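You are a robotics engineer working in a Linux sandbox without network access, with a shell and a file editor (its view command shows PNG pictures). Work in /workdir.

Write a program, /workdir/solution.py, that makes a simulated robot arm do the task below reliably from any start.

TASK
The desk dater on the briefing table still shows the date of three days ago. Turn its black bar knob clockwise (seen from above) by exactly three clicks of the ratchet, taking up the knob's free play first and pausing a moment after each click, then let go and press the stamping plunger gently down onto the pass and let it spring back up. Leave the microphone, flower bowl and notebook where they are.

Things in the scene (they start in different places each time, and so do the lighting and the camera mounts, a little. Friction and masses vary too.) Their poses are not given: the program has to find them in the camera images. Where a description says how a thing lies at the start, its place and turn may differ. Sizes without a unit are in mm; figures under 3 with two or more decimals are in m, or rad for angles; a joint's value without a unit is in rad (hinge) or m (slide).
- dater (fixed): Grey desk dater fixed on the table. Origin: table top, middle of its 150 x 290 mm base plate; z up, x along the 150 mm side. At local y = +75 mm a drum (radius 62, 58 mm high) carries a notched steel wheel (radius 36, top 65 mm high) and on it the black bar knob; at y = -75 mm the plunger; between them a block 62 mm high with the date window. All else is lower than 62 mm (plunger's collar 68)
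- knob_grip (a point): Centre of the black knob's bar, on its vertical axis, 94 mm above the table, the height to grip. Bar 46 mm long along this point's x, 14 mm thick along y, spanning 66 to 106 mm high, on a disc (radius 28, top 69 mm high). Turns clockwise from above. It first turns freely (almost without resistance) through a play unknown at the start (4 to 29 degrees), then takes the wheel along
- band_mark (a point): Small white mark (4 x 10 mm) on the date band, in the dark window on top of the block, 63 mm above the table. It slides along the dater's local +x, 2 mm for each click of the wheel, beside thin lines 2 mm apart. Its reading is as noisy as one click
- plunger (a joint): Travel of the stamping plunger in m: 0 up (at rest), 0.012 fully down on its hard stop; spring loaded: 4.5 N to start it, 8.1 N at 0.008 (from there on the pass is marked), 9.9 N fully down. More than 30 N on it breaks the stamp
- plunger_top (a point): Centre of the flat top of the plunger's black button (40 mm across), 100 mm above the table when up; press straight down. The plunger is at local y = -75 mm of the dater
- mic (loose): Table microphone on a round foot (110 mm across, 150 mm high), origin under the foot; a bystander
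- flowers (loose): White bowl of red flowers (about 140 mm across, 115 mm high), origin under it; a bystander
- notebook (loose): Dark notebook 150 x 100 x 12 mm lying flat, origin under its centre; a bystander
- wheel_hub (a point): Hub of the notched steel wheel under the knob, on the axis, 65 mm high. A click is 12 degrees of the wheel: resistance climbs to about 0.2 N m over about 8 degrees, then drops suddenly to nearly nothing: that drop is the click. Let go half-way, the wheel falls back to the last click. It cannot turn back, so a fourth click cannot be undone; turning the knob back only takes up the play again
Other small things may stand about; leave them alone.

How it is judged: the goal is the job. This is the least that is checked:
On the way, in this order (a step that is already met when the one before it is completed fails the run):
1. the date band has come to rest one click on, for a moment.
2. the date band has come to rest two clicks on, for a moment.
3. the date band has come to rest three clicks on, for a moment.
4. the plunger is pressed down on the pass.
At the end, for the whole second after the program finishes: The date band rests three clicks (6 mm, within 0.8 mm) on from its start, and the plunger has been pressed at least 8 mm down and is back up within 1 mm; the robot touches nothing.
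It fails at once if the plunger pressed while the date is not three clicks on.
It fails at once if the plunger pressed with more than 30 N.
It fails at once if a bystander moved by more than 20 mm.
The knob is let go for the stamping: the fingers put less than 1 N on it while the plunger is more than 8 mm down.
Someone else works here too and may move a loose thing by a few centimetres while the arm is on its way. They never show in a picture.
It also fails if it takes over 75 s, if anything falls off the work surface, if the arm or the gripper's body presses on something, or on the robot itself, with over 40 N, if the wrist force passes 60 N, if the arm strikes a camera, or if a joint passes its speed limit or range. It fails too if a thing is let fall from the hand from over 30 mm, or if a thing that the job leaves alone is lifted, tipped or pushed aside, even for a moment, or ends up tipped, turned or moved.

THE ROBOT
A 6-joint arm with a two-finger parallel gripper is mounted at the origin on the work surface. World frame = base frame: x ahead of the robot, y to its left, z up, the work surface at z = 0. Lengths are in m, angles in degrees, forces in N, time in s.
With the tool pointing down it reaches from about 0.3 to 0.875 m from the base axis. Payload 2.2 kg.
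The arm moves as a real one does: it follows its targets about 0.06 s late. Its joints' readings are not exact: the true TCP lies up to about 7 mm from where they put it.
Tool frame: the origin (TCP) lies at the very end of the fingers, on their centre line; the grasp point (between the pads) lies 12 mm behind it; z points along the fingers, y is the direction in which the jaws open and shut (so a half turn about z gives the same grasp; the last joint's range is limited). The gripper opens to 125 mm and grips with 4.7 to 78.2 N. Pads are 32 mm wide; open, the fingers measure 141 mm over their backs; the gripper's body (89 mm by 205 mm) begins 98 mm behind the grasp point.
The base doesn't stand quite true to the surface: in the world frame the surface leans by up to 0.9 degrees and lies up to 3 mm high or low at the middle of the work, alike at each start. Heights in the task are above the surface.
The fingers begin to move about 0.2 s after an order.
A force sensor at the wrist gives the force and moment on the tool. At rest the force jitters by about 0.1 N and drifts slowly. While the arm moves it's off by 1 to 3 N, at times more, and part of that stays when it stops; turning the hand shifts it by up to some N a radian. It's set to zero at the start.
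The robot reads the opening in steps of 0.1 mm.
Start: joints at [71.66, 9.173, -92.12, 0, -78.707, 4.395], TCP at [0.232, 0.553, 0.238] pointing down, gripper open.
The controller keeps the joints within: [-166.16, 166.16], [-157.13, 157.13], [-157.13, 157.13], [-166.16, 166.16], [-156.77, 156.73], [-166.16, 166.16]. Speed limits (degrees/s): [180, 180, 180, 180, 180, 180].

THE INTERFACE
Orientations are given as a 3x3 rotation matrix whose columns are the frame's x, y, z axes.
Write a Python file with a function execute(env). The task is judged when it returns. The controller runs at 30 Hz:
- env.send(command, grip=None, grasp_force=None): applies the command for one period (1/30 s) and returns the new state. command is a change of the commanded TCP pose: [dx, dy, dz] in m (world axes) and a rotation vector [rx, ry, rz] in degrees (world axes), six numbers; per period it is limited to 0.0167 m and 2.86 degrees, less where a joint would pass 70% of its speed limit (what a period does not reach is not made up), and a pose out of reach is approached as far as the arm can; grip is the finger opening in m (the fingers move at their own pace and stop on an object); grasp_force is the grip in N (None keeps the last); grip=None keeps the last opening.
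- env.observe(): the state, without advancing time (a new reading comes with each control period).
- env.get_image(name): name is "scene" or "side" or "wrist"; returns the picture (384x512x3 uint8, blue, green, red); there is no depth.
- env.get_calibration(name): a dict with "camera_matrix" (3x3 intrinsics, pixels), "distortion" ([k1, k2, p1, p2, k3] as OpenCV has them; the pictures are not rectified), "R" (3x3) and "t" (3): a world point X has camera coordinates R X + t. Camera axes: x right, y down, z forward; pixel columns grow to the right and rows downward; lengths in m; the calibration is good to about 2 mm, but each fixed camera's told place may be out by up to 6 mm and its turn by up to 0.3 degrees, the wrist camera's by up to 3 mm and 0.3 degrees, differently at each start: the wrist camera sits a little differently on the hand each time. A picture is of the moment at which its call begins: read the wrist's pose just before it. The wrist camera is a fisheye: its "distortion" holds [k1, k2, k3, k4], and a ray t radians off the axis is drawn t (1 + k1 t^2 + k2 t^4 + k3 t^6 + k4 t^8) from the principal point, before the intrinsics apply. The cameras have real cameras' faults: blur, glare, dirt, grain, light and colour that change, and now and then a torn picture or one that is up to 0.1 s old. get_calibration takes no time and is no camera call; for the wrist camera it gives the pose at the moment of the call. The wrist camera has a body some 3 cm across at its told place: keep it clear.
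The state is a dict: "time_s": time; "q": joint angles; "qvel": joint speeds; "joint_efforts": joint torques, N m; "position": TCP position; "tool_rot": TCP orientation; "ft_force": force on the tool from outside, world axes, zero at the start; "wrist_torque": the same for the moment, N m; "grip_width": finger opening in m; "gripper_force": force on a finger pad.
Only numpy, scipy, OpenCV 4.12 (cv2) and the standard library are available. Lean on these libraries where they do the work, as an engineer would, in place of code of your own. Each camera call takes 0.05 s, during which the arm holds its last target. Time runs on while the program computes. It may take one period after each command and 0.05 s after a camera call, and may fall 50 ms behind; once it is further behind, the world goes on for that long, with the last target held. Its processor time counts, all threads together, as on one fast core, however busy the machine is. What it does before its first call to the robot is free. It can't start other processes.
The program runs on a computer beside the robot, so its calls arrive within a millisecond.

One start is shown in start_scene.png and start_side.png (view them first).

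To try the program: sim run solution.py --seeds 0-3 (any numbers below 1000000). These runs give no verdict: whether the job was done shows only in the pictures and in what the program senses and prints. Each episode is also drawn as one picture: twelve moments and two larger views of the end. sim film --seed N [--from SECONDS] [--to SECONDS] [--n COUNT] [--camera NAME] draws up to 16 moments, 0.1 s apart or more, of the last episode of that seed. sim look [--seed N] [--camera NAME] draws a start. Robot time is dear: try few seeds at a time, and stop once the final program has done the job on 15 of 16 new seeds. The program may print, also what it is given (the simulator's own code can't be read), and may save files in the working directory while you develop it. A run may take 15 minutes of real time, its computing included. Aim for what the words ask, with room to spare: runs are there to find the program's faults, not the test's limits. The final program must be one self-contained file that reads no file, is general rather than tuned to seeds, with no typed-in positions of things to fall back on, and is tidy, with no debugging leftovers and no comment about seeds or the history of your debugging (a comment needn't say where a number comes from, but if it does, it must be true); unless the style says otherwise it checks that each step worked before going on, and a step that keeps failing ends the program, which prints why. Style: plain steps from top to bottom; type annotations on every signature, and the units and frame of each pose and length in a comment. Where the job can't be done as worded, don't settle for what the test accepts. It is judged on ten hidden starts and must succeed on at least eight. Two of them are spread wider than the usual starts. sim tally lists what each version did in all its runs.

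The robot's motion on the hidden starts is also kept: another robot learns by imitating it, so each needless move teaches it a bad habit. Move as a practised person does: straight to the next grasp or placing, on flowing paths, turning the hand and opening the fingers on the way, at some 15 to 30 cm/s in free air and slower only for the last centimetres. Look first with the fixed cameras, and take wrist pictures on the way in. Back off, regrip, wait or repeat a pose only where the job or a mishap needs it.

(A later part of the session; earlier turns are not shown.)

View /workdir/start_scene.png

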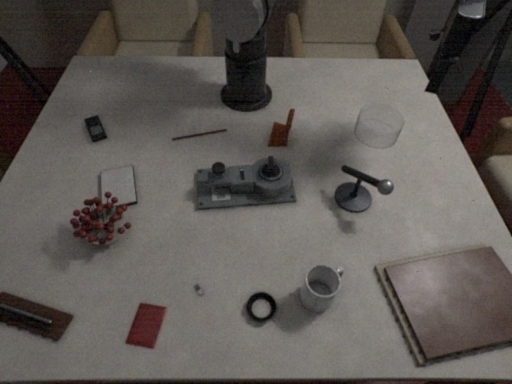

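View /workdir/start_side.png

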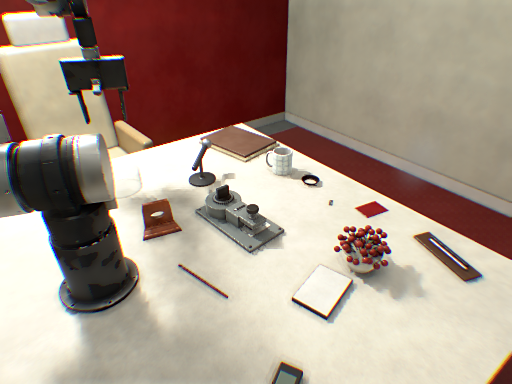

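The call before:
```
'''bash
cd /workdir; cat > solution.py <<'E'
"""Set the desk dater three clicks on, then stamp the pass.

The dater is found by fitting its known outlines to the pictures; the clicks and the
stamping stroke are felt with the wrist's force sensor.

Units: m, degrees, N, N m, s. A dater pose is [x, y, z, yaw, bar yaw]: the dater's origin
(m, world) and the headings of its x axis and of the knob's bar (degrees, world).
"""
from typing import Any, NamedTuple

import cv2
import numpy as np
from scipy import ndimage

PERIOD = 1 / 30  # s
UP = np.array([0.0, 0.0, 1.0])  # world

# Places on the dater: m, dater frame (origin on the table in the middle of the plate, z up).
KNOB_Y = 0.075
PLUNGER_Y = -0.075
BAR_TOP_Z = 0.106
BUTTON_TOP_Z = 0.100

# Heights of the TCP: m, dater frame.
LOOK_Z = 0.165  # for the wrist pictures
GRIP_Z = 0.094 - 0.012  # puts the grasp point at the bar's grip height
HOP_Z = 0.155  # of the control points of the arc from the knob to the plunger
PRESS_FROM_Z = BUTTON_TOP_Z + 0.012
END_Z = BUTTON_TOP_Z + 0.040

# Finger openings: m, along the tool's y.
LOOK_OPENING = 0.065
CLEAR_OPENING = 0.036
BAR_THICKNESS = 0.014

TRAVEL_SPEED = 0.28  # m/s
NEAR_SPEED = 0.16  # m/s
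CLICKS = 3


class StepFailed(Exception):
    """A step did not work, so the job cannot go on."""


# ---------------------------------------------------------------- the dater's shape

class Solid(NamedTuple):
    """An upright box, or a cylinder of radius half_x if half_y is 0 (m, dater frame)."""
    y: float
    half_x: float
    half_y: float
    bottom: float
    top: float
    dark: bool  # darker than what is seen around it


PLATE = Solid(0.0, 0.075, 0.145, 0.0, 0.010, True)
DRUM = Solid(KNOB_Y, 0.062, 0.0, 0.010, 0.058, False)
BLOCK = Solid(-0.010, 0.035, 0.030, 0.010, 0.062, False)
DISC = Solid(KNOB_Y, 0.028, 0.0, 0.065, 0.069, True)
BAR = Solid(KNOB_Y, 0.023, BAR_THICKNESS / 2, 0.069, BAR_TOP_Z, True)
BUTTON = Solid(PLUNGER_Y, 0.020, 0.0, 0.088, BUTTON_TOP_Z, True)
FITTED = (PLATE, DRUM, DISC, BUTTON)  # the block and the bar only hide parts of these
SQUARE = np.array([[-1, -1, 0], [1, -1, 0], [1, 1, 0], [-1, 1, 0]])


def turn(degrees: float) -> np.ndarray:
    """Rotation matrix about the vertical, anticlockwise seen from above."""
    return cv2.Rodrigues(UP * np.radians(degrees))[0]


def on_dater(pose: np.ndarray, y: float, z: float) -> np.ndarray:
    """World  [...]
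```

```bash
cd /workdir; tail -n +251 o.txt
```

```text
seed 0: ran (15.29 s, 0.17 s of it while the program computed)
  peaks (forces smoothed over 0.04 s; joint_speed as a share of its limit): {'wrist_N': 13.9, 'joint_speed': 0.22}
seed 0 drawn, picture: /workdir/pics/film_16_0.png
1 run
## find_dater 0 0 [0.5987, -0.0115, 0.0001, -18.786, -52.0]
## reach_over_knob 0 85 None
## look_closely 85 85 [0.6003, -0.0066, -0.0024, -17.5457, -48.0]
## grip_knob 85 130 None
3.24 [624.39  63.48 170.27] [0.00 0.00 0.00] -52.0 -52.0 [ 0.48 -1.51 -0.40] M -0.015 w 65.0 g 0
3.27 [624.68  63.57 170.62] [-0.34 -0.04 -0.97] -52.0 -52.0 [ 0.56 -1.56  0.30] M -0.021 w 65.0 g 0
3.31 [625.06  63.76 170.79] [-0.82 -0.12 -2.47] -51.9 -52.0 [ 0.60 -1.71  0.43] M -0.013 w 65.0 g 0
3.34 [625.55  64.02 170.62] [-1.45 -0.23 -4.49] -51.8 -52.0 [ 0.27 -1.68  0.32] M -0.022 w 65.0 g 0
3.38 [626.34  64.30 170.08] [-2.41 -0.33 -7.07] -51.7 -51.9 [ 0.22 -1.78  0.93] M -0.018 w 65.0 g 0
3.41 [627.20  64.63 168.75] [-3.46 -0.45 -9.73] -51.5 -51.7 [ 0.44 -1.67  2.21] M -0.018 w 65.0 g 0
3.44 [627.69  64.98 166.07] [ -4.11  -0.62 -11.74] -51.3 -51.6 [ 1.00 -1.44  2.85] M -0.026 w 61.9 g 0
3.48 [627.54  65.29 161.83] [ -4.10  -0.78 -12.66] -51.1 -51.4 [ 1.12 -1.11  1.80] M -0.010 w 55.6 g 0
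3.51 [626.79  65.46 156.27] [ -3.46  -0.83 -12.44] -50.8 -51.2 [ 1.32 -1.00  0.76] M -0.027 w 47.9 g 0
3.54 [625.71  65.49 149.92] [ -2.47  -0.76 -11.41] -50.6 -50.9 [ 1.02 -1.48 -0.45] M -0.018 w 41.9 g 0
3.58 [624.58  65.43 143.31] [ -1.41  -0.63 -10.13] -50.4 -50.7 [ 0.65 -1.69 -0.29] M -0.019 w 38.9 g 0
3.61 [623.66  65.34 136.88] [-0.53 -0.49 -9.03] -50.1 -50.5 [ 0.16 -1.07 -1.53] M -0.022 w 37.4 g 0
3.64 [623.12  65.29 130.86] [-0.03 -0.40 -8.33] -49.9 -50.2 [-0.30 -1.52 -1.42] M -0.017 w 36.7 g 0
3.67 [622.98  65.28 125.26] [ 0.09 -0.37 -8.06] -49.6 -50.0 [-0.19 -1.67 -0.34] M 0.002 w 36.4 g 0
3.71 [623.11  65.32 119.96] [-0.06 -0.38 -8.09] -49.4 -49.8 [ 0.42 -1.90 -0.10] M -0.027 w 36.2 g 0
3.74 [623.36  65.36 114.82] [-0.32 -0.42 -8.27] -49.2 -49.5 [ 0.47 -1.67 -0.04] M -0.016 w 36.1 g 0
3.77 [623.60  65.41 109.71] [-0.57 -0.45 -8.50] -48.9 -49.3 [ 0.79 -1.69  0.51] M 0.018 w 36.1 g 0
3.81 [623.78  65.44 104.57] [-0.75 -0.48 -8.52] -48.7 -49.1 [ 0.99 -1.50 -0.09] M -0.024 w 36.0 g 0
3.84 [623.85  65.45  99.39] [-0.83 -0.49 -8.05] -48.5 -48.8 [ 1.17 -1.18  0.28] M -0.011 w 36.0 g 0
3.88 [623.75  65.43  94.25] [-0.72 -0.47 -6.91] -48.3 -48.6 [ 1.32 -1.00  0.00] M -0.019 w 36.0 g 0
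3.91 [623.40  65.37  89.39] [-0.38 -0.41 -5.17] -48.2 -48.4 [ 1.26 -1.31 -1.09] M -0.012 w 36.0 g 0
3.94 [622.87  65.35  85.11] [ 0.16 -0.39 -3.10] -48.1 -48.3 [ 0.40 -0.96 -1.80] M -0.013 w 36.0 g 0
3.98 [622.35  65.31  81.75] [ 0.68 -0.35 -1.07] -48.0 -48.1 [ 0.33 -1.46 -1.61] M 0.006 w 36.0 g 0
4.01 [622.05  65.29  79.52] [ 0.98 -0.33  0.53] -48.0 -48.1 [ 0.30 -1.02 -1.77] M -0.012 w 36.0 g 0
4.04 [622.11  65.30  78.48] [ 0.92 -0.34  1.42] -48.0 -48.0 [ 0.31 -1.29 -1.31] M -0.025 w 36.0 g 0
4.08 [622.54  65.36  78.45] [ 0.49 -0.40  1.44] -48.0 -48.0 [ 0.44 -1.41 -0.79] M -0.003 w 36.0 g 0
4.11 [623.24  65.45  79.07] [-0.22 -0.49  0.83] -48.0 -48.0 [ 0.76 -1.42  0.17] M -0.007 w 36.0 g 0
4.14 [623.90  65.58  79.64] [-0.87 -0.62  0.26] -48.0 -48.0 [ 1.13 -1.63  0.70] M -0.025 w 36.0 g 0
4.17 [623.99  65.63  79.72] [-0.97 -0.67  0.18] -48.0 -47.9 [ 1.32 -1.20  0.60] M -0.009 w 36.0 g 0
4.21 [623.48  65.55  79.47] [-0.45 -0.59  0.42] -48.0 -48.0 [ 0.46 -1.38  0.03] M -0.016 w 36.0 g 0
4.24 [623.24  65.49  79.28] [-0.22 -0.53  0.62] -48.0 -48.0 [ 0.18 -1.46 -0.36] M 0.001 w 36.0 g 0
4.28 [623.46  65.50  79.40] [-0.44 -0.54  0.50] -48.0 -48.0 [ 0.73 -1.41 -0.19] M -0.010 w 32.9 g 0
4.31 [623.75  65.55  79.70] [-0.73 -0.59  0.20] -48.0 -48.0 [ 0.91 -1.32 -0.06] M -0.012 w 26.6 g 0
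4.34 [623.88  65.60  79.92] [-0.85 -0.64 -0.02] -48.0 -48.0 [ 0.72 -1.33  0.17] M -0.022 w 18.9 g 0
4.38 [623.26  65.18  79.95] [-0.24 -0.22 -0.05] -48.0 -47.9 [-4.94 -5.41  2.86] M 0.036 w 13.9 g 8
4.41 [623.44  65.25  79.99] [-0.49 -0.33 -0.07] -48.0 -48.0 [ 0.00 -1.30 -0.20] M -0.013 w 13.9 g 35
4.44 [623.39  65.23  79.92] [-0.44 -0.31  0.00] -48.0 -48.0 [-0.51 -2.20  2.77] M -0.027 w 13.9 g 35
4.47 [623.39  65.27  80.00] [-0.44 -0.35 -0.05] -48.0 -47.9 [-0.45 -2.77 -0.87] M -0.024 w 13.9 g 35
4.51 [623.39  65.24  79.96] [-0.45 -0.33 -0.02] -48.0 -47.9 [-0.40 -2.45  0.90] M -0.012 w 13.9 g 35
4.54 [623.40  65.23  79.97] [-0.45 -0.32 -0.02] -48.0 -48.0 [-0.54 -2.18  0.55] M 0.002 w 13.9 g 35
4.58 [623.39  65.25  79.98] [-0.45 -0.34 -0.04] -48.0 -47.9 [-0.43 -2.58 -0.15] M -0.026 w 13.9 g 35
4.61 [623.39  65.25  79.96] [-0.45 -0.34 -0.02] -48.0 -47.9 [-0.48 -2.56  0.78] M -0.019 w 13.9 g 35
4.64 [623.40  65.24  79.98] [-0.46 -0.33 -0.03] -48.0 -48.0 [-0.41 -2.42  0.13] M -0.011 w 13.9 g 35
4.67 [623.39  65.24  79.97] [-0.46 -0.34 -0.02] -48.0 -48.0 [-0.51 -2.41  0.43] M -0.021 w 13.9 g 35
4.71 [623.39  65.25  79.97] [-0.47 -0.35 -0.03] -48.0 -47.9 [-0.48 -2.62  0.48] M -0.024 w 13.9 g 35
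## turn_one_click 130 181 None
4.74 [623.39  65.24  79.98] [-0.47 -0.34 -0.03] -48.5 -48.0 [-0.52 -2.50  0.38] M -0.019 w 13.9 g 35
4.78 [623.40  65.24  79.97] [-0.48 -0.34 -0.02] -49.0 -48.2 [-0.63 -2.60  0.56] M -0.016 w 13.9 g 35
4.81 [623.41  65.26  79.97] [-0.49 -0.36 -0.03] -49.5 -48.6 [-0.54 -2.72  0.22] M -0.012 w 13.9 g 35
4.84 [623.41  65.27  79.97] [-0.51 -0.37 -0.03] -50.0 -49.1 [-0.41 -2.49  0.38] M 0.007 w 13.9 g 35
4.88 [623.43  65.27  79.97] [-0.52 -0.38 -0.03] -50.5 -49.6 [-0.40 -2.58  0.35] M -0.020 w 13.9 g 35
4.91 [623.44  65.28  79.98] [-0.53 -0.39 -0.03] -51.0 -50.1 [-0.10 -2.44  0.27] M -0.021 w 13.9 g 35
4.94 [623.45  65.29  79.98] [-0.54 -0.40 -0.03] -51.5 -50.6 [-0.09 -2.32  0.42] M -0.033 w 13.9 g 35
4.97 [623.45  65.30  79.98] [-0.55 -0.41 -0.04] -52.0 -51.1 [-0.24 -2.53 -0.21] M -0.012 w 13.9 g 35
5.01 [623.46  65.31  79.98] [-0.56 -0.42 -0.04] -52.5 -51.6 [ 0.00 -2.49 -0.39] M -0.013 w 13.9 g 35
5.04 [623.47  65.32  79.99] [-0.57 -0.43 -0.04] -53.0 -52.1 [-0.20 -2.57 -0.54] M -0.016 w 13.9 g 35
5.08 [623.48  65.32  79.99] [-0.58 -0.44 -0.04] -53.5 -52.6 [-0.02 -2.57 -0.83] M -0.018 w 13.9 g 35
5.11 [623.49  65.33  79.99] [-0.59 -0.45 -0.04] -54.0 -53.1 [-0.35 -2.38 -0.71] M -0.019 w 13.9 g 35
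5.14 [623.50  65.34  79.99] [-0.60 -0.46 -0.04] -54.5 -53.6 [-0.44 -2.49 -1.14] M -0.018 w 13.9 g 35
5.17 [623.51  65.35  79.99] [-0.62 -0.47 -0.05] -55.0 -54.1 [-0.15 -2.78 -0.86] M -0.022 w 13.9 g 35
5.21 [623.53  65.36  79.99] [-0.63 -0.48 -0.05] -55.5 -54.6 [ 0.07 -2.61 -0.88] M -0.038 w 13.9 g 35
5.24 [623.54  65.37  79.99] [-0.64 -0.49 -0.05] -56.0 -55.1 [ 0.18 -2.57 -0.63] M -0.020 w 13.9 g 35
5.28 [623.54  65.39  79.99] [-0.64 -0.52 -0.05] -56.5 -55.6 [ 0.11 -2.58 -0.88] M 0.067 w 13.9 g 35
5.31 [623.55  65.41  79.99] [-0.65 -0.55 -0.05] -57.0 -56.0 [ 0.29 -2.41 -1.17] M 0.216 w 13.9 g 35
5.34 [623.55  65.44  79.99] [-0.65 -0.57 -0.06] -57.5 -56.5 [ 0.20 -2.26 -0.90] M 0.256 w 13.9 g 35
5.38 [623.56  65.44  79.99] [-0.66 -0.57 -0.06] -58.0 -57.0 [ 0.15 -2.04 -0.94] M 0.252 w 13.9 g 35
5.41 [623.57  65.45  80.00] [-0.67 -0.58 -0.06] -58.5 -57.5 [ 0.05 -1.80 -1.25] M 0.281 w 13.9 g 35
5.44 [623.58  65.46  80.00] [-0.68 -0.60 -0.07] -59.0 -58.0 [ 0.09 -2.19 -1.01] M 0.297 w 13.9 g 35
5.47 [623.60  65.48  80.00] [-0.70 -0.61 -0.08] -59.5 -58.5 [ 0.12 -2.23 -1.44] M 0.308 w 13.9 g 35
5.51 [623.61  65.48  80.01] [-0.71 -0.62 -0.09] -60.0 -59.0 [ 0.04 -2.30 -1.48] M 0.340 w 13.9 g 35
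5.54 [623.62  65.49  80.01] [-0.72 -0.63 -0.10] -60.5 -59.5 [ 0.18 -2.11 -1.65] M 0.358 w 13.9 g 35
5.58 [623.63  65.51  80.01] [-0.73 -0.64 -0.11] -61.0 -60.0 [ 0.09 -2.13 -1.86] M 0.372 w 13.9 g 35
5.61 [623.64  65.52  80.01] [-0.74 -0.65 -0.13] -61.5 -60.5 [ 0.21 -1.91 -1.81] M 0.377 w 13.9 g 35
5.64 [623.65  65.52  80.01] [-0.75 -0.66 -0.15] -62.0 -61.0 [-0.04 -2.01 -2.03] M 0.404 w 13.9 g 35
5.67 [623.66  65.54  80.01] [-0.77 -0.67 -0.17] -62.5 -61.5 [ 0.49 -2.19 -1.86] M 0.413 w 13.9 g 35
5.71 [623.68  65.55  80.01] [-0.78 -0.68 -0.18] -63.0 -62.0 [ 0.42 -2.49 -1.94] M 0.433 w 13.9 g 35
5.74 [623.69  65.56  80.01] [-0.79 -0.69 -0.20] -63.5 -62.5 [ 0.50 -2.27 -1.84] M 0.450 w 13.9 g 35
5.78 [623.70  65.57  80.02] [-0.80 -0.70 -0.22] -64.0 -63.0 [ 0.35 -2.36 -2.05] M 0.445 w 13.9 g 35
5.81 [623.70  65.54  80.01] [-0.80 -0.67 -0.23] -64.5 -63.8 [ 0.53 -2.32 -2.15] M 0.083 w 13.9 g 35
5.84 [623.71  65.49  80.02] [-0.81 -0.62 -0.26] -64.5 -64.3 [ 0.30 -2.52 -2.39] M -0.027 w 13.9 g 35
5.88 [623.78  65.49  80.02] [-0.88 -0.63 -0.28] -64.5 -64.5 [ 0.80 -3.02 -1.97] M 0.002 w 13.9 g 35
5.91 [623.77  65.52  80.02] [-0.87 -0.66 -0.29] -64.5 -64.6 [ 0.59 -2.75 -2.28] M -0.019 w 13.9 g 35
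5.94 [623.76  65.51  80.02] [-0.86 -0.66 -0.31] -64.5 -64.6 [ 0.34 -2.67 -2.22] M -0.027 w 13.9 g 35
5.97 [623.77  65.51  80.02] [-0.87 -0.66 -0.33] -64.5 -64.6 [ 0.31 -2.55 -2.08] M -0.025 w 13.9 g 35
6.01 [623.77  65.51  80.02] [-0.87 -0.67 -0.35] -64.5 -64.6 [ 0.30 -2.65 -2.14] M -0.025 w 13.9 g 35
6.04 [623.77  65.52  80.02] [-0.87 -0.67 -0.37] -64.5 -64.6 [ 0.34 -2.79 -2.12] M -0.017 w 13.9 g 35
6.08 [623.77  65.51  80.02] [-0.87 -0.67 -0.39] -64.5 -64.6 [ 0.22 -2.66 -2.08] M -0.025 w 13.9 g 35
6.11 [623.77  65.51  80.01] [-0.87 -0.68 -0.41] -64.5 -64.6 [ 0.22 -2.69 -2.08] M -0.013 w 13.9 g 35
6.14 [623.77  65.52  80.01] [-0.87 -0.69 -0.43] -64.5 -64.6 [ 0.18 -2.72 -2.05] M -0.036 w 13.9 g 35
6.17 [623.77  65.51  80.01] [-0.87 -0.69 -0.44] -64.5 -64.6 [ 0.14 -2.69 -1.96] M -0.014 w 13.9 g 35
6.21 [623.77  65.51  80.01] [-0.87 -0.69 -0.46] -64.5 -64.5 [ 0.08 -2.68 -2.05] M -0.014 w 13.9 g 35
6.24 [623.77  65.51  80.01] [-0.87 -0.70 -0.48] -64.5 -64.5 [ 0.03 -2.59 -2.04] M -0.023 w 13.9 g 35
6.28 [623.77  65.51  80.01] [-0.87 -0.70 -0.50] -64.5 -64.5 [ 0.06 -2.73 -1.90] M -0.030 w 13.9 g 35
6.31 [623.77  65.51  80.01] [-0.87 -0.70 -0.51] -64.5 -64.5 [-0.05 -2.71 -1.98] M -0.023 w 13.9 g 35
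6.34 [623.77  65.51  80.01] [-0.87 -0.71 -0.53] -64.5 -64.5 [ 0.02 -2.72 -1.92] M -0.014 w 13.9 g 35
6.38 [623.77  65.51  80.01] [-0.88 -0.71 -0.54] -64.5 -64.5 [ 0.02 -2.67 -1.92] M -0.023 w 13.9 g 35
6.41 [623.78  65.51  80.01] [-0.88 -0.72 -0.56] -64.5 -64.5 [-0.07 -2.69 -1.86] M -0.021 w 13.9 g 35
## turn_one_click 181 223 None
6.44 [623.78  65.51  80.01] [-0.88 -0.72 -0.57] -65.0 -64.5 [-0.19 -2.65 -1.82] M -0.017 w 13.9 g 35
6.47 [623.78  65.52  80.01] [-0.89 -0.73 -0.59] -65.5 -64.7 [-0.37 -2.60 -1.56] M 0.010 w 13.9 g 35
6.51 [623.80  65.52  80.01] [-0.90 -0.74 -0.60] -66.0 -65.2 [-0.71 -2.91 -1.73] M -0.022 w 13.9 g 35
6.54 [623.81  65.53  80.01] [-0.92 -0.75 -0.61] -66.5 -65.6 [-0.53 -2.93 -1.63] M 0.001 w 13.9 g 35
6.58 [623.82  65.53  80.01] [-0.94 -0.76 -0.62] -67.0 -66.1 [-0.59 -2.82 -1.67] M -0.010 w 13.9 g 35
6.61 [623.84  65.54  80.01] [-0.96 -0.78 -0.63] -67.5 -66.6 [-0.47 -2.72 -1.69] M -0.017 w 13.9 g 35
6.64 [623.85  65.54  80.01] [-0.98 -0.78 -0.65] -68.0 -67.1 [-0.33 -2.80 -1.46] M -0.015 w 13.9 g 35
6.67 [623.86  65.56  80.01] [-0.99 -0.80 -0.65] -68.5 -67.6 [-0.45 -2.59 -1.42] M 0.057 w 13.9 g 35
6.71 [623.87  65.59  80.01] [-1.00 -0.84 -0.66] -69.0 -68.0 [-0.29 -2.46 -1.44] M 0.197 w 13.9 g 35
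6.74 [623.88  65.61  80.01] [-1.00 -0.86 -0.67] -69.5 -68.5 [-0.54 -2.61 -1.58] M 0.242 w 13.9 g 35
6.78 [623.89  65.61  80.01] [-1.02 -0.86 -0.68] -70.0 -69.0 [-0.69 -2.62 -1.63] M 0.262 w 13.9 g 35
6.81 [623.91  65.61  80.01] [-1.05 -0.87 -0.69] -70.5 -69.5 [-0.58 -2.63 -1.57] M 0.281 w 13.9 g 35
6.84 [623.92  65.62  80.00] [-1.06 -0.88 -0.70] -71.0 -70.0 [-0.54 -2.56 -1.38] M 0.311 w 13.9 g 35
6.88 [623.93  65.63  80.00] [-1.08 -0.90 -0.71] -71.5 -70.5 [-0.58 -2.53 -1.26] M 0.314 w 13.9 g 35
6.91 [623.94  65.64  80.01] [-1.10 -0.90 -0.72] -72.0 -71.0 [-0.94 -2.19 -1.25] M 0.341 w 13.9 g 35
6.94 [623.95  65.65  80.00] [-1.12 -0.91 -0.72] -72.5 -71.5 [-0.72 -2.31 -1.36] M 0.354 w 13.9 g 35
6.97 [623.97  65.66  80.00] [-1.14 -0.92 -0.73] -73.0 -72.0 [-0.72 -2.42 -1.32] M 0.361 w 13.9 g 35
7.01 [623.98  65.66  80.00] [-1.16 -0.93 -0.74] -73.5 -72.5 [-0.81 -2.49 -1.37] M 0.387 w 13.9 g 35
7.04 [623.99  65.67  80.00] [-1.18 -0.93 -0.75] -74.0 -73.0 [-0.76 -2.46 -1.35] M 0.389 w 13.9 g 35
7.08 [624.01  65.68  80.00] [-1.20 -0.94 -0.75] -74.5 -73.5 [-0.79 -2.36 -1.33] M 0.420 w 13.9 g 35
7.11 [624.02  65.69  80.00] [-1.22 -0.95 -0.76] -75.0 -74.0 [-0.92 -2.11 -1.31] M 0.439 w 13.9 g 35
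7.14 [624.03  65.69  80.00] [-1.25 -0.96 -0.77] -75.5 -74.5 [-0.84 -2.14 -1.06] M 0.450 w 13.9 g 35
7.17 [624.05  65.70  80.00] [-1.27 -0.96 -0.77] -76.0 -75.0 [-0.93 -2.12 -1.32] M 0.442 w 13.9 g 35
7.21 [624.05  65.66  80.00] [-1.28 -0.92 -0.77] -76.5 -75.9 [-0.69 -2.81 -1.24] M -0.133 w 13.9 g 35
7.24 [624.07  65.63  80.01] [-1.31 -0.90 -0.79] -76.5 -76.3 [-0.95 -1.57 -2.15] M -0.007 w 13.9 g 35
7.28 [624.11  65.62  80.00] [-1.36 -0.89 -0.80] -76.5 -76.5 [-0.77 -2.66 -1.23] M -0.015 w 13.9 g 35
7.31 [624.12  65.64  80.00] [-1.38 -0.92 -0.81] -76.5 -76.5 [-0.34 -2.93 -1.29] M -0.014 w 13.9 g 35
7.34 [624.12  65.62  79.99] [-1.38 -0.91 -0.81] -76.5 -76.6 [-0.59 -2.70 -0.86] M -0.021 w 13.9 g 35
7.38 [624.12  65.62  79.99] [-1.39 -0.90 -0.80] -76.5 -76.6 [-0.58 -2.42 -0.63] M -0.020 w 13.9 g 35
7.41 [624.12  65.63  79.99] [-1.39 -0.92 -0.80] -76.5 -76.6 [-0.78 -2.76 -0.69] M -0.035 w 13.9 g 35
7.44 [624.12  65.63  79.99] [-1.40 -0.92 -0.80] -76.5 -76.6 [-0.76 -2.73 -0.58] M -0.031 w 13.9 g 35
7.47 [624.12  65.62  79.99] [-1.41 -0.92 -0.80] -76.5 -76.6 [-0.70 -2.50 -0.65] M -0.027 w 13.9 g 35
7.51 [624.12  65.63  79.99] [-1.41 -0.92 -0.80] -76.5 -76.6 [-0.75 -2.54 -0.61] M -0.028 w 13.9 g 35
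7.54 [624.12  65.63  79.99] [-1.42 -0.93 -0.80] -76.5 -76.6 [-0.71 -2.55 -0.40] M -0.025 w 13.9 g 35
7.58 [624.13  65.63  79.99] [-1.43 -0.93 -0.80] -76.5 -76.5 [-0.89 -2.61 -0.37] M -0.034 w 13.9 g 35
7.61 [624.12  65.63  79.99] [-1.44 -0.93 -0.80] -76.5 -76.5 [-0.92 -2.58 -0.37] M -0.040 w 13.9 g 35
7.64 [624.12  65.63  79.99] [-1.45 -0.94 -0.80] -76.5 -76.5 [-0.87 -2.66 -0.30] M -0.017 w 13.9 g 35
7.67 [624.12  65.63  79.99] [-1.46 -0.94 -0.80] -76.5 -76.5 [-0.91 -2.69 -0.38] M -0.020 w 13.9 g 35
7.71 [624.12  65.62  79.98] [-1.47 -0.94 -0.79] -76.5 -76.5 [-0.86 -2.51  0.19] M -0.021 w 13.9 g 35
7.74 [624.12  65.62  79.98] [-1.47 -0.94 -0.79] -76.5 -76.5 [-0.72 -2.51  0.33] M -0.013 w 13.9 g 35
7.78 [624.12  65.63  79.97] [-1.48 -0.94 -0.78] -76.5 -76.5 [-0.74 -2.54  0.77] M -0.014 w 13.9 g 35
7.81 [624.12  65.62  79.96] [-1.49 -0.94 -0.77] -76.5 -76.5 [-0.78 -2.52  1.02] M -0.022 w 13.9 g 35
## turn_one_click 223 265 None
7.84 [624.12  65.62  79.96] [-1.50 -0.94 -0.77] -77.0 -76.5 [-0.76 -2.44  1.35] M -0.015 w 13.9 g 35
7.88 [624.12  65.63  79.95] [-1.51 -0.95 -0.76] -77.5 -76.7 [-0.69 -2.23  1.67] M -0.032 w 13.9 g 35
7.91 [624.13  65.63  79.95] [-1.52 -0.95 -0.75] -78.0 -77.1 [-0.80 -2.13  1.94] M -0.022 w 13.9 g 35
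7.94 [624.14  65.63  79.95] [-1.54 -0.95 -0.74] -78.5 -77.6 [-0.80 -2.23  2.08] M -0.016 w 13.9 g 35
7.97 [624.15  65.63  79.94] [-1.56 -0.95 -0.72] -79.0 -78.1 [-0.89 -2.46  2.10] M -0.009 w 13.9 g 35
8.01 [624.16  65.63  79.94] [-1.58 -0.95 -0.70] -79.5 -78.6 [-0.74 -2.53  2.27] M -0.034 w 13.9 g 35
8.04 [624.17  65.63  79.94] [-1.60 -0.96 -0.69] -80.0 -79.1 [-0.61 -2.21  2.31] M -0.004 w 13.9 g 35
8.07 [624.18  65.64  79.94] [-1.62 -0.97 -0.66] -80.5 -79.5 [-0.42 -1.89  2.52] M 0.062 w 13.9 g 35
8.11 [624.19  65.67  79.93] [-1.62 -0.99 -0.64] -81.0 -80.0 [-0.39 -2.02  2.83] M 0.191 w 13.9 g 35
8.14 [624.19  65.68  79.93] [-1.63 -1.00 -0.62] -81.5 -80.5 [-0.60 -2.00  2.80] M 0.237 w 13.9 g 35
8.18 [624.20  65.68  79.93] [-1.65 -1.00 -0.59] -82.0 -81.0 [-0.51 -1.59  2.91] M 0.253 w 13.9 g 35
8.21 [624.22  65.68  79.93] [-1.67 -1.00 -0.56] -82.5 -81.5 [-0.66 -1.47  3.17] M 0.281 w 13.9 g 35
8.24 [624.23  65.69  79.93] [-1.68 -1.01 -0.53] -83.0 -82.0 [-0.27 -1.66  3.27] M 0.296 w 13.9 g 35
8.28 [624.24  65.69  79.93] [-1.69 -1.02 -0.50] -83.5 -82.5 [-0.10 -1.70  3.08] M 0.312 w 13.9 g 35
8.31 [624.25  65.70  79.92] [-1.70 -1.02 -0.47] -84.0 -83.0 [-0.24 -1.77  3.20] M 0.331 w 13.9 g 35
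8.34 [624.26  65.70  79.92] [-1.72 -1.02 -0.43] -84.5 -83.5 [-0.25 -1.76  3.68] M 0.338 w 13.9 g 35
8.38 [624.27  65.71  79.92] [-1.73 -1.03 -0.39] -85.0 -84.0 [-0.10 -1.90  3.18] M 0.367 w 13.9 g 35
8.41 [624.28  65.71  79.92] [-1.74 -1.03 -0.37] -85.5 -84.5 [-0.08 -1.67  3.39] M 0.388 w 13.9 g 35
8.44 [624.29  65.71  79.92] [-1.75 -1.04 -0.33] -86.0 -85.0 [-0.20 -1.64  3.38] M 0.393 w 13.9 g 35
8.47 [624.31  65.72  79.92] [-1.76 -1.04 -0.30] -86.5 -85.5 [-0.06 -1.63  3.47] M 0.414 w 13.9 g 35
8.51 [624.32  65.72  79.92] [-1.77 -1.05 -0.26] -87.0 -86.0 [ 0.12 -1.12  3.28] M 0.425 w 13.9 g 35
8.54 [624.33  65.73  79.92] [-1.79 -1.05 -0.23] -87.5 -86.5 [ 0.30 -1.42  3.37] M 0.471 w 13.9 g 35
8.57 [624.34  65.73  79.92] [-1.80 -1.05 -0.20] -88.0 -87.0 [ 0.30 -1.58  3.15] M 0.433 w 13.9 g 35
8.61 [624.34  65.70  79.92] [-1.80 -1.02 -0.16] -88.5 -87.7 [ 0.32 -2.07  3.15] M 0.180 w 13.9 g 35
8.64 [624.35  65.65  79.92] [-1.81 -0.97 -0.14] -88.5 -88.3 [ 0.12 -2.09  3.19] M -0.033 w 13.9 g 35
8.68 [624.39  65.63  79.93] [-1.85 -0.95 -0.11] -88.5 -88.5 [ 0.17 -2.01  3.20] M -0.013 w 13.9 g 35
8.71 [624.40  65.66  79.93] [-1.86 -0.98 -0.08] -88.5 -88.5 [ 1.21 -2.11  3.09] M -0.027 w 13.9 g 35
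8.74 [624.38  65.65  79.93] [-1.84 -0.98 -0.06] -88.5 -88.6 [ 1.13 -1.92  2.78] M -0.023 w 13.9 g 35
8.78 [624.38  65.64  79.93] [-1.84 -0.96 -0.03] -88.5 -88.6 [ 1.46 -1.61  2.63] M -0.017 w 13.9 g 35
8.81 [624.38  65.65  79.94] [-1.83 -0.97 -0.02] -88.5 -88.6 [ 1.57 -1.72  2.40] M -0.019 w 13.9 g 35
8.84 [624.37  65.65  79.95] [-1.83 -0.98 -0.01] -88.5 -88.6 [ 1.85 -1.84  1.69] M -0.023 w 13.9 g 35
8.88 [624.36  65.64  79.96] [-1.82 -0.97 -0.01] -88.5 -88.6 [ 2.03 -1.76  1.14] M -0.011 w 13.9 g 35
8.91 [624.36  65.64  79.96] [-1.81 -0.96 -0.02] -88.5 -88.6 [ 2.26 -1.71  0.87] M -0.017 w 13.9 g 35
8.94 [624.35  65.65  79.97] [-1.79 -0.97 -0.02] -88.5 -88.5 [ 2.54 -1.79  0.44] M -0.013 w 13.9 g 35
8.97 [624.34  65.65  79.98] [-1.77 -0.97 -0.03] -88.5 -88.5 [ 2.74 -1.87  0.19] M -0.026 w 13.9 g 35
9.01 [624.34  65.64  79.98] [-1.76 -0.96 -0.03] -88.5 -88.5 [ 2.90 -1.61 -0.07] M -0.009 w 13.9 g 35
9.04 [624.33  65.64  79.99] [-1.73 -0.96 -0.04] -88.5 -88.5 [ 3.09 -1.66 -0.29] M -0.012 w 13.9 g 35
9.07 [624.32  65.64  79.99] [-1.70 -0.97 -0.04] -88.5 -88.5 [ 3.31 -1.72 -0.48] M -0.018 w 13.9 g 35
9.11 [624.32  65.64  79.99] [-1.68 -0.96 -0.04] -88.5 -88.5 [ 3.42 -1.67 -0.65] M -0.018 w 13.9 g 35
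9.14 [624.31  65.64  79.99] [-1.65 -0.96 -0.05] -88.5 -88.5 [ 3.68 -1.50 -0.73] M -0.005 w 13.9 g 35
9.18 [624.31  65.64  79.99] [-1.61 -0.96 -0.05] -88.5 -88.5 [ 3.85 -1.64 -0.95] M -0.015 w 13.9 g 35
9.21 [624.30  65.64  80.00] [-1.57 -0.96 -0.05] -88.5 -88.5 [ 3.99 -1.69 -1.27] M -0.006 w 13.9 g 35
## let_go 265 273 None
9.24 [624.30  65.64  80.00] [-1.57 -0.96 -0.05] -88.5 -88.5 [ 4.21 -1.52 -1.31] M -0.013 w 13.9 g 35
9.28 [624.29  65.64  80.00] [-1.56 -0.96 -0.06] -88.5 -88.5 [ 4.44 -1.44 -1.36] M -0.023 w 13.9 g 35
9.31 [624.29  65.64  80.01] [-1.56 -0.96 -0.06] -88.5 -88.5 [ 4.63 -1.63 -1.67] M 0.002 w 13.9 g 35
9.34 [624.28  65.64  80.01] [-1.55 -0.96 -0.06] -88.5 -88.5 [ 4.84 -1.45 -1.78] M -0.019 w 13.9 g 35
9.38 [624.28  65.64  80.01] [-1.55 -0.96 -0.06] -88.5 -88.5 [ 5.04 -1.43 -1.88] M -0.018 w 13.9 g 35
9.41 [624.27  65.64  80.01] [-1.54 -0.96 -0.07] -88.5 -88.5 [ 5.11 -1.42 -2.05] M -0.016 w 13.9 g 35
9.44 [622.90  65.55  80.02] [-0.17 -0.87 -0.08] -88.5 -88.5 [ 1.77 -0.37  1.05] M -0.019 w 17.1 g 0
9.47 [620.81  65.17  79.73] [ 1.92 -0.49  0.22] -88.5 -88.4 [-1.06 -2.56  0.57] M -0.016 w 23.3 g 0
## stamp 273 407 None
9.51 [619.93  65.07  79.30] [ 2.79 -0.39  0.78] -88.5 -88.5 [-0.85 -1.55 -0.50] M -0.007 w 29.5 g 0
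9.54 [620.02  64.98  79.15] [ 2.71 -0.31  1.45] -88.5 -88.5 [ 0.59 -1.62 -0.94] M -0.012 w 32.8 g 0
9.57 [620.09  64.90  79.43] [ 2.62 -0.26  2.32] -88.5 -88.5 [-0.01 -1.94 -0.27] M -0.021 w 34.4 g 0
9.61 [620.34  64.91  79.93] [ 2.35 -0.36  3.75] -88.5 -88.5 [ 1.12 -1.69 -0.06] M -0.013 w 35.3 g 0
9.64 [620.06  64.80  80.68] [ 2.54 -0.53  5.82] -88.5 -88.5 [ 1.36 -1.93 -0.66] M -0.015 w 35.6 g 0
9.68 [619.18  64.56  82.01] [ 3.23 -0.90  8.22] -88.5 -88.5 [ 0.23 -1.92 -1.16] M -0.013 w 35.8 g 0
9.71 [618.47  64.20  84.40] [ 3.57 -1.69 10.36] -88.5 -88.4 [-0.47 -1.42 -2.48] M -0.013 w 35.9 g 0
9.74 [618.31  63.62  88.18] [ 3.14 -3.01 11.68] -88.5 -88.4 [-0.20 -1.12 -2.11] M -0.022 w 36.0 g 0
9.78 [618.60  62.62  93.30] [ 1.96 -4.81 11.90] -88.5 -88.4 [ 0.12 -0.49 -1.61] M -0.011 w 36.0 g 0
9.81 [619.11  60.96  99.41] [ 0.30 -6.80 11.02] -88.5 -88.4 [ 0.25 -0.45 -0.94] M -0.028 w 36.0 g 0
9.84 [619.51  58.37 105.98] [-1.46 -8.55  9.25] -88.5 -88.3 [0.57 0.12 0.42] M -0.003 w 36.0 g 0
9.88 [619.56  54.76 112.46] [-3.03 -9.77  7.03] -88.5 -88.3 [ 0.34 -0.10  0.90] M -0.029 w 36.0 g 0
9.91 [619.14  50.27 118.40] [ -4.25 -10.49   4.84] -88.5 -88.3 [-0.01 -0.21  0.30] M -0.011 w 36.0 g 0
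9.94 [618.60  45.17 123.69] [ -5.44 -10.88   2.81] -88.5 -88.4 [-0.02 -0.36  0.43] M -0.024 w 36.0 g 0
9.97 [617.91  39.58 128.21] [ -6.55 -11.01   1.10] -88.5 -88.4 [-0.06 -0.57  1.15] M -0.019 w 36.0 g 0
10.01 [616.48  33.61 131.74] [ -6.97 -10.93  -0.02] -88.5 -88.4 [ 0.29 -0.65  0.75] M -0.017 w 36.0 g 0
10.04 [614.40  27.49 134.21] [ -6.78 -10.82  -0.46] -88.5 -88.4 [ 0.65 -0.79  1.00] M -0.005 w 36.0 g 0
10.07 [611.87  21.26 135.84] [ -6.18 -10.70  -0.41] -88.5 -88.5 [ 0.33 -0.76  0.55] M -0.027 w 36.0 g 0
10.11 [609.20  14.94 136.97] [ -5.45 -10.56  -0.18] -88.5 -88.5 [ 0.36 -1.91  0.16] M -0.021 w 36.0 g 0
10.14 [606.65   8.61 137.84] [ -4.86 -10.47  -0.02] -88.5 -88.5 [ 0.16 -1.06 -0.56] M -0.008 w 32.9 g 0
10.18 [604.33   2.29 138.58] [ -4.51 -10.42  -0.02] -88.5 -88.5 [-0.26 -0.96  0.31] M -0.018 w 26.6 g 0
10.21 [602.16  -4.02 139.20] [ -4.33 -10.42  -0.19] -88.5 -88.5 [-0.60 -1.12  0.13] M -0.021 w 18.9 g 0
10.24 [600.08 -10.33 139.68] [ -4.24 -10.42  -0.52] -88.5 -88.5 [-0.87 -0.77  0.64] M -0.008 w 10.6 g 0
10.28 [598.04 -16.66 139.99] [ -4.18 -10.40  -0.99] -88.5 -88.5 [-0.41 -1.95  0.33] M -0.028 w 5.3 g 0
10.31 [595.85 -23.01 140.10] [ -3.97 -10.35  -1.58] -88.5 -88.5 [ 0.23 -2.10  0.43] M -0.016 w 2.6 g 0
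10.34 [593.47 -29.36 139.93] [ -3.57 -10.28  -2.23] -88.5 -88.5 [ 0.16 -1.97  0.01] M -0.016 w 1.2 g 0
10.38 [591.11 -35.67 139.43] [ -3.17 -10.18  -2.92] -88.5 -88.5 [-0.24 -1.97  0.31] M -0.000 w 0.6 g 0
10.41 [589.10 -41.93 138.55] [ -3.09 -10.04  -3.65] -88.5 -88.5 [-0.68 -1.32  0.89] M -0.016 w 0.4 g 0
10.44 [587.25 -48.14 137.31] [-3.12 -9.81 -4.54] -88.5 -88.5 [-0.16 -0.85  0.79] M -0.023 w 0.4 g 0
10.47 [585.44 -54.27 135.70] [-3.08 -9.32 -5.60] -88.5 -88.5 [ 0.45 -1.77  1.04] M -0.015 w 0.4 g 0
10.51 [583.69 -60.25 133.60] [-2.89 -8.29 -6.69] -88.5 -88.6 [ 0.06 -2.58  1.19] M -0.003 w 0.4 g 0
10.54 [582.14 -65.92 130.93] [-2.58 -6.58 -7.58] -88.5 -88.6 [ 0.61 -2.90  1.31] M -0.016 w 0.4 g 0
10.57 [580.76 -70.93 127.72] [-2.08 -4.35 -8.03] -88.5 -88.6 [-0.07 -3.43  0.96] M -0.030 w 0.4 g 0
10.61 [579.47 -74.91 124.19] [-1.30 -2.01 -7.87] -88.5 -88.7 [-0.45 -4.10  0.54] M -0.006 w 0.4 g 0
10.64 [578.58 -77.59 120.40] [-0.65 -0.11 -6.79] -88.5 -88.7 [ 0.06 -4.61  0.39] M -0.025 w 0.4 g 0
10.68 [577.83 -78.88 116.55] [-0.00  0.91 -4.85] -88.5 -88.7 [ 0.24 -3.52  0.32] M -0.012 w 0.4 g 0
10.71 [577.06 -79.13 113.10] [ 0.75  1.08 -2.54] -88.5 -88.7 [ 0.01 -3.07 -0.66] M -0.005 w 0.4 g 0
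10.74 [576.50 -78.75 110.54] [ 1.30  0.69 -0.51] -88.5 -88.6 [-0.08 -2.26 -1.32] M -0.003 w 0.4 g 0
10.78 [576.38 -78.35 109.11] [1.43 0.29 0.79] -88.5 -88.6 [-0.53 -1.14 -1.35] M -0.019 w 0.4 g 0
10.81 [576.69 -78.45 108.77] [1.11 0.39 1.12] -88.5 -88.5 [-0.39 -1.91 -0.89] M -0.005 w 0.4 g 0
10.84 [577.38 -78.59 109.14] [0.43 0.53 0.76] -88.5 -88.5 [ 0.19 -2.39 -0.27] M -0.016 w 0.4 g 0
10.88 [577.95 -78.40 109.61] [-0.14  0.34  0.29] -88.5 -88.5 [ 0.30 -2.12  0.68] M -0.034 w 0.4 g 0
10.91 [578.13 -78.03 109.70] [-0.33 -0.03  0.20] -88.5 -88.5 [ 0.73 -1.61  0.79] M 0.003 w 0.4 g 0
10.94 [577.89 -77.77 109.36] [-0.09 -0.29  0.53] -88.5 -88.5 [ 0.53 -1.59  0.05] M -0.002 w 0.4 g 0
10.97 [577.43 -77.69 109.00] [ 0.37 -0.37  0.90] -88.5 -88.5 [-0.23 -1.85 -0.43] M -0.020 w 0.4 g 0
11.01 [577.38 -77.66 108.96] [ 0.43 -0.41  0.54] -88.5 -88.5 [-0.34 -1.83 -0.55] M -0.002 w 0.4 g 0
11.04 [577.80 -77.60 109.25] [ 0.01 -0.46 -0.15] -88.5 -88.4 [ 0.07 -1.85  0.14] M -0.002 w 0.4 g 0
11.07 [578.39 -77.56 109.53] [-0.58 -0.51 -0.83] -88.5 -88.4 [ 0.26 -1.67  0.25] M -0.027 w 0.4 g 0
11.11 [578.75 -77.52 109.52] [-0.95 -0.54 -1.22] -88.5 -88.4 [ 0.26 -1.85  0.30] M -0.024 w 0.4 g 0
11.14 [578.82 -77.49 109.27] [-1.02 -0.57 -1.37] -88.5 -88.4 [-0.13 -1.83  0.11] M -0.003 w 0.4 g 0
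11.18 [578.82 -77.48 109.00] [-1.02 -0.58 -1.50] -88.5 -88.4 [-0.52 -1.73 -0.21] M -0.016 w 0.4 g 0
11.21 [579.07 -77.49 108.80] [-1.26 -0.57 -1.70] -88.5 -88.4 [-0.20 -1.53 -0.15] M -0.014 w 0.4 g 0
11.24 [579.42 -77.52 108.61] [-1.62 -0.54 -1.92] -88.5 -88.4 [ 0.12 -1.66  0.01] M -0.009 w 0.4 g 0
```

```text
11.28 [579.67 -77.54 108.36] [-1.86 -0.52 -2.06] -88.5 -88.4 [-0.11 -1.77  0.23] M -0.031 w 0.4 g 0
11.31 [579.78 -77.54 108.00] [-1.97 -0.53 -2.11] -88.5 -88.4 [-0.07 -1.89  0.11] M -0.017 w 0.4 g 0
11.34 [579.85 -77.54 107.61] [-2.04 -0.52 -2.11] -88.5 -88.4 [-0.01 -1.66 -0.05] M -0.020 w 0.4 g 0
11.38 [579.86 -77.55 107.17] [-2.06 -0.51 -2.07] -88.5 -88.4 [ 0.09 -1.97  0.11] M -0.026 w 0.4 g 0
11.41 [579.76 -77.54 106.66] [-1.95 -0.52 -1.96] -88.5 -88.4 [ 0.23 -2.03 -0.04] M -0.022 w 0.4 g 0
11.44 [579.59 -77.52 106.09] [-1.78 -0.54 -1.79] -88.5 -88.4 [ 0.11 -1.93 -0.19] M -0.012 w 0.4 g 0
11.47 [579.39 -77.51 105.50] [-1.58 -0.55 -1.60] -88.5 -88.4 [ 0.14 -1.75 -0.39] M -0.020 w 0.4 g 0
11.51 [579.21 -77.51 104.94] [-1.40 -0.56 -1.44] -88.5 -88.4 [ 0.08 -1.72 -0.22] M -0.025 w 0.4 g 0
11.54 [579.09 -77.50 104.43] [-1.29 -0.56 -1.33] -88.5 -88.4 [ 0.10 -1.86 -0.10] M -0.018 w 0.4 g 0
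11.57 [579.02 -77.50 103.95] [-1.22 -0.56 -1.25] -88.5 -88.4 [ 0.11 -1.69  0.14] M -0.018 w 0.4 g 0
11.61 [578.98 -77.49 103.49] [-1.17 -0.57 -1.20] -88.5 -88.4 [-0.03 -1.77  0.16] M -0.033 w 0.4 g 0
11.64 [578.94 -77.48 103.06] [-1.14 -0.58 -1.16] -88.5 -88.4 [ 0.04 -1.93  0.59] M -0.016 w 0.4 g 0
11.68 [578.92 -77.42 102.62] [-1.11 -0.64 -1.12] -88.5 -88.4 [ 0.07 -1.93  0.31] M -0.012 w 0.4 g 0
11.71 [578.89 -77.38 102.19] [-1.08 -0.68 -1.09] -88.5 -88.4 [ 0.11 -1.75  0.32] M -0.015 w 0.4 g 0
11.74 [578.86 -77.37 101.76] [-1.05 -0.69 -1.07] -88.5 -88.4 [ 0.28 -1.98  0.21] M -0.005 w 0.4 g 0
11.78 [578.84 -77.37 101.34] [-1.03 -0.69 -1.05] -88.5 -88.4 [ 0.19 -1.82  0.30] M -0.008 w 0.4 g 0
11.81 [578.82 -77.39 100.93] [-1.01 -0.68 -1.03] -88.5 -88.4 [ 0.11 -1.79  0.22] M -0.014 w 0.4 g 0
11.84 [578.80 -77.38 100.52] [-1.00 -0.68 -1.02] -88.5 -88.4 [ 0.09 -1.89  0.15] M -0.012 w 0.4 g 0
11.88 [578.79 -77.37 100.10] [-0.99 -0.69 -1.01] -88.5 -88.4 [ 0.04 -1.87  0.01] M -0.015 w 0.4 g 0
11.91 [578.78 -77.37  99.70] [-0.98 -0.69 -1.00] -88.5 -88.4 [ 0.34 -1.75  0.33] M -0.015 w 0.4 g 0
11.94 [578.77 -77.38  99.29] [-0.97 -0.69 -0.99] -88.5 -88.4 [ 0.40 -1.60  0.38] M -0.017 w 0.4 g 0
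11.97 [578.79 -77.39  99.13] [-0.99 -0.67 -1.24] -88.5 -88.4 [-0.38 -1.43  3.22] M -0.019 w 0.4 g 2
12.01 [578.81 -77.39  99.12] [-1.00 -0.67 -1.62] -88.5 -88.4 [-0.95 -1.41  3.80] M -0.023 w 0.4 g 2
12.04 [578.81 -77.39  98.88] [-1.01 -0.67 -1.78] -88.5 -88.4 [-1.19 -1.34  4.05] M -0.030 w 0.4 g 2
12.07 [578.81 -77.40  98.42] [-1.01 -0.66 -1.73] -88.5 -88.4 [-0.99 -1.11  3.93] M -0.020 w 0.4 g 2
12.11 [578.81 -77.40  97.91] [-1.01 -0.66 -1.61] -88.5 -88.4 [-0.97 -1.31  4.04] M -0.005 w 0.4 g 2
12.14 [578.82 -77.40  97.45] [-1.01 -0.66 -1.55] -88.5 -88.4 [-1.01 -1.31  4.21] M -0.029 w 0.4 g 2
12.18 [578.82 -77.41  97.02] [-1.01 -0.65 -1.53] -88.5 -88.4 [-1.14 -1.30  4.41] M -0.023 w 0.4 g 2
12.21 [578.82 -77.41  96.59] [-1.01 -0.65 -1.49] -88.5 -88.4 [-1.31 -1.33  4.90] M -0.025 w 0.4 g 2
12.24 [578.82 -77.41  96.15] [-1.02 -0.65 -1.45] -88.5 -88.4 [-1.25 -1.07  4.86] M -0.022 w 0.4 g 2
12.28 [578.82 -77.42  95.72] [-1.02 -0.64 -1.42] -88.5 -88.4 [-1.42 -1.03  5.03] M -0.028 w 0.4 g 2
12.31 [578.82 -77.42  95.30] [-1.02 -0.64 -1.40] -88.5 -88.4 [-1.43 -1.13  5.34] M -0.032 w 0.4 g 3
12.34 [578.83 -77.42  94.88] [-1.02 -0.64 -1.38] -88.5 -88.4 [-1.42 -1.01  5.53] M -0.041 w 0.4 g 3
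12.38 [578.83 -77.43  94.47] [-1.02 -0.63 -1.37] -88.5 -88.4 [-1.55 -1.02  5.53] M -0.035 w 0.4 g 3
12.41 [578.83 -77.43  94.08] [-1.02 -0.63 -1.38] -88.5 -88.4 [-1.73 -0.97  5.78] M -0.030 w 0.4 g 3
12.44 [578.83 -77.43  93.71] [-1.03 -0.63 -1.41] -88.5 -88.4 [-1.75 -0.92  6.14] M -0.038 w 0.4 g 3
12.47 [578.84 -77.43  93.35] [-1.03 -0.63 -1.45] -88.5 -88.4 [-1.77 -1.00  6.31] M -0.037 w 0.4 g 3
12.51 [578.84 -77.44  92.99] [-1.03 -0.62 -1.49] -88.5 -88.4 [-1.64 -0.82  6.27] M -0.023 w 0.4 g 3
12.54 [578.84 -77.44  92.62] [-1.04 -0.62 -1.53] -88.5 -88.4 [-1.63 -0.96  6.58] M -0.039 w 0.4 g 3
12.57 [578.84 -77.44  92.26] [-1.04 -0.62 -1.56] -88.5 -88.4 [-1.68 -0.91  6.73] M -0.042 w 0.4 g 3
12.61 [578.84 -77.45  91.89] [-1.04 -0.61 -1.60] -88.5 -88.4 [-1.82 -0.89  6.88] M -0.018 w 0.4 g 3
12.64 [578.85 -77.45  91.53] [-1.04 -0.61 -1.63] -88.5 -88.4 [-1.91 -0.97  7.10] M -0.011 w 0.4 g 3
12.68 [578.85 -77.45  91.16] [-1.04 -0.61 -1.67] -88.5 -88.4 [-1.93 -1.11  7.10] M -0.037 w 0.4 g 3
12.71 [578.85 -77.46  90.80] [-1.05 -0.61 -1.70] -88.5 -88.4 [-1.95 -1.16  7.39] M -0.033 w 0.4 g 4
12.74 [578.85 -77.46  90.43] [-1.05 -0.60 -1.73] -88.5 -88.4 [-2.00 -1.10  7.65] M -0.041 w 0.4 g 4
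12.78 [578.85 -77.46  90.06] [-1.05 -0.60 -1.77] -88.5 -88.4 [-2.07 -0.91  7.58] M -0.030 w 0.4 g 4
12.81 [578.86 -77.46  89.70] [-1.05 -0.60 -1.80] -88.5 -88.4 [-2.00 -0.76  7.85] M -0.040 w 0.4 g 4
12.84 [578.86 -77.47  89.33] [-1.05 -0.60 -1.84] -88.5 -88.4 [-2.19 -0.97  8.07] M -0.030 w 0.4 g 4
12.88 [578.86 -77.47  88.97] [-1.05 -0.59 -1.87] -88.5 -88.4 [-2.26 -0.92  8.20] M -0.029 w 0.4 g 4
12.91 [578.86 -77.47  88.60] [-1.06 -0.59 -1.90] -88.5 -88.4 [-2.24 -1.10  8.24] M -0.041 w 0.4 g 4
12.94 [578.86 -77.47  88.24] [-1.06 -0.59 -1.94] -88.5 -88.4 [-2.27 -1.09  8.48] M -0.036 w 0.4 g 4
12.97 [578.87 -77.48  87.87] [-1.06 -0.58 -1.97] -88.5 -88.4 [-2.20 -1.11  8.75] M -0.041 w 0.4 g 4
13.01 [578.87 -77.48  87.50] [-1.06 -0.58 -2.01] -88.5 -88.4 [-2.25 -1.23  8.91] M -0.032 w 0.4 g 4
13.04 [578.86 -77.50  87.16] [-1.06 -0.57 -2.06] -88.5 -88.4 [-2.54 -0.33 14.29] M -0.042 w 0.4 g 8
13.07 [578.89 -77.49  87.21] [-1.09 -0.57 -2.12] -88.5 -88.4 [-3.22 -0.95 10.10] M -0.047 w 0.4 g 4
13.11 [578.90 -77.48  87.20] [-1.10 -0.58 -2.11] -88.5 -88.4 [-3.49 -0.58 11.32] M -0.047 w 0.4 g 5
13.14 [578.90 -77.49  87.18] [-1.09 -0.57 -2.08] -88.5 -88.4 [-3.52 -0.51 13.88] M -0.057 w 0.4 g 7
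13.18 [578.89 -77.50  87.17] [-1.08 -0.56 -2.07] -88.5 -88.4 [-3.59 -0.39 14.33] M -0.028 w 0.4 g 7
13.21 [578.89 -77.50  87.17] [-1.09 -0.57 -2.07] -88.5 -88.4 [-3.57 -0.52 14.06] M -0.039 w 0.4 g 7
13.24 [578.89 -77.49  87.18] [-1.09 -0.57 -2.08] -88.5 -88.4 [-3.59 -0.52 13.30] M -0.042 w 0.4 g 7
13.28 [578.89 -77.49  87.18] [-1.09 -0.57 -1.86] -88.5 -88.4 [-3.58 -0.52 13.10] M -0.048 w 0.4 g 6
13.31 [578.89 -77.49  87.18] [-1.09 -0.57 -1.04] -88.5 -88.4 [-3.58 -0.53 13.46] M -0.050 w 0.4 g 7
13.34 [578.89 -77.49  87.18] [-1.09 -0.57  0.61] -88.5 -88.4 [-3.59 -0.47 13.42] M -0.043 w 0.4 g 7
13.38 [578.87 -77.49  87.21] [-1.06 -0.58  3.06] -88.5 -88.4 [-2.21 -0.83  9.86] M -0.052 w 0.4 g 5
13.41 [578.80 -77.48  87.50] [-1.00 -0.58  5.84] -88.5 -88.4 [ 0.49 -1.22  6.56] M -0.008 w 0.4 g 4
13.44 [578.78 -77.47  88.97] [-0.98 -0.59  7.67] -88.5 -88.4 [ 1.10 -0.94  5.50] M -0.018 w 0.4 g 4
13.47 [578.77 -77.45  91.80] [-0.97 -0.62  8.14] -88.5 -88.4 [ 0.65 -1.10  5.18] M 0.000 w 0.4 g 3
13.51 [578.78 -77.42  95.32] [-0.97 -0.65  7.93] -88.5 -88.4 [ 0.38 -0.97  4.49] M -0.023 w 0.4 g 2
13.54 [578.76 -77.39  98.78] [-0.96 -0.67  7.76] -88.5 -88.4 [ 0.44 -0.94  3.27] M -0.002 w 0.4 g 2
13.57 [578.35 -77.35 101.86] [-0.54 -0.71  7.98] -88.5 -88.4 [ 0.82 -1.80 -0.01] M -0.003 w 0.4 g 0
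13.61 [577.39 -77.25 104.72] [ 0.42 -0.82  8.43] -88.5 -88.4 [-0.22 -1.60 -0.79] M -0.008 w 0.4 g 0
13.64 [576.75 -77.13 107.85] [ 1.06 -0.93  8.60] -88.5 -88.5 [-0.93 -1.70 -1.03] M -0.020 w 0.4 g 0
13.68 [576.78 -77.08 111.39] [ 1.02 -0.98  8.36] -88.5 -88.4 [-0.04 -1.46 -0.32] M -0.004 w 0.4 g 0
13.71 [577.21 -77.10 115.20] [ 0.59 -0.96  7.85] -88.5 -88.4 [-0.28 -1.65 -0.26] M -0.011 w 0.4 g 0
13.74 [577.70 -77.18 119.07] [ 0.10 -0.89  7.27] -88.5 -88.4 [-0.17 -1.60  0.23] M -0.010 w 0.4 g 0
13.78 [578.08 -77.21 122.87] [-0.27 -0.85  6.78] -88.5 -88.4 [ 0.16 -1.98  0.63] M -0.008 w 0.4 g 0
13.81 [578.30 -77.20 126.55] [-0.50 -0.86  6.18] -88.5 -88.5 [-0.26 -2.05  0.31] M -0.028 w 0.4 g 0
13.84 [578.47 -77.18 130.09] [-0.66 -0.88  5.11] -88.5 -88.5 [-0.33 -1.91  0.40] M -0.009 w 0.4 g 0
13.88 [578.73 -77.21 133.42] [-0.93 -0.85  3.43] -88.5 -88.5 [-0.49 -1.51  0.44] M -0.008 w 0.4 g 0
13.91 [579.21 -77.27 136.28] [-1.40 -0.79  1.40] -88.5 -88.4 [-0.25 -2.03  1.17] M -0.012 w 0.4 g 0
13.94 [579.77 -77.30 138.36] [-1.96 -0.76 -0.46] -88.5 -88.4 [-0.18 -1.79  1.46] M -0.023 w 0.4 g 0
```

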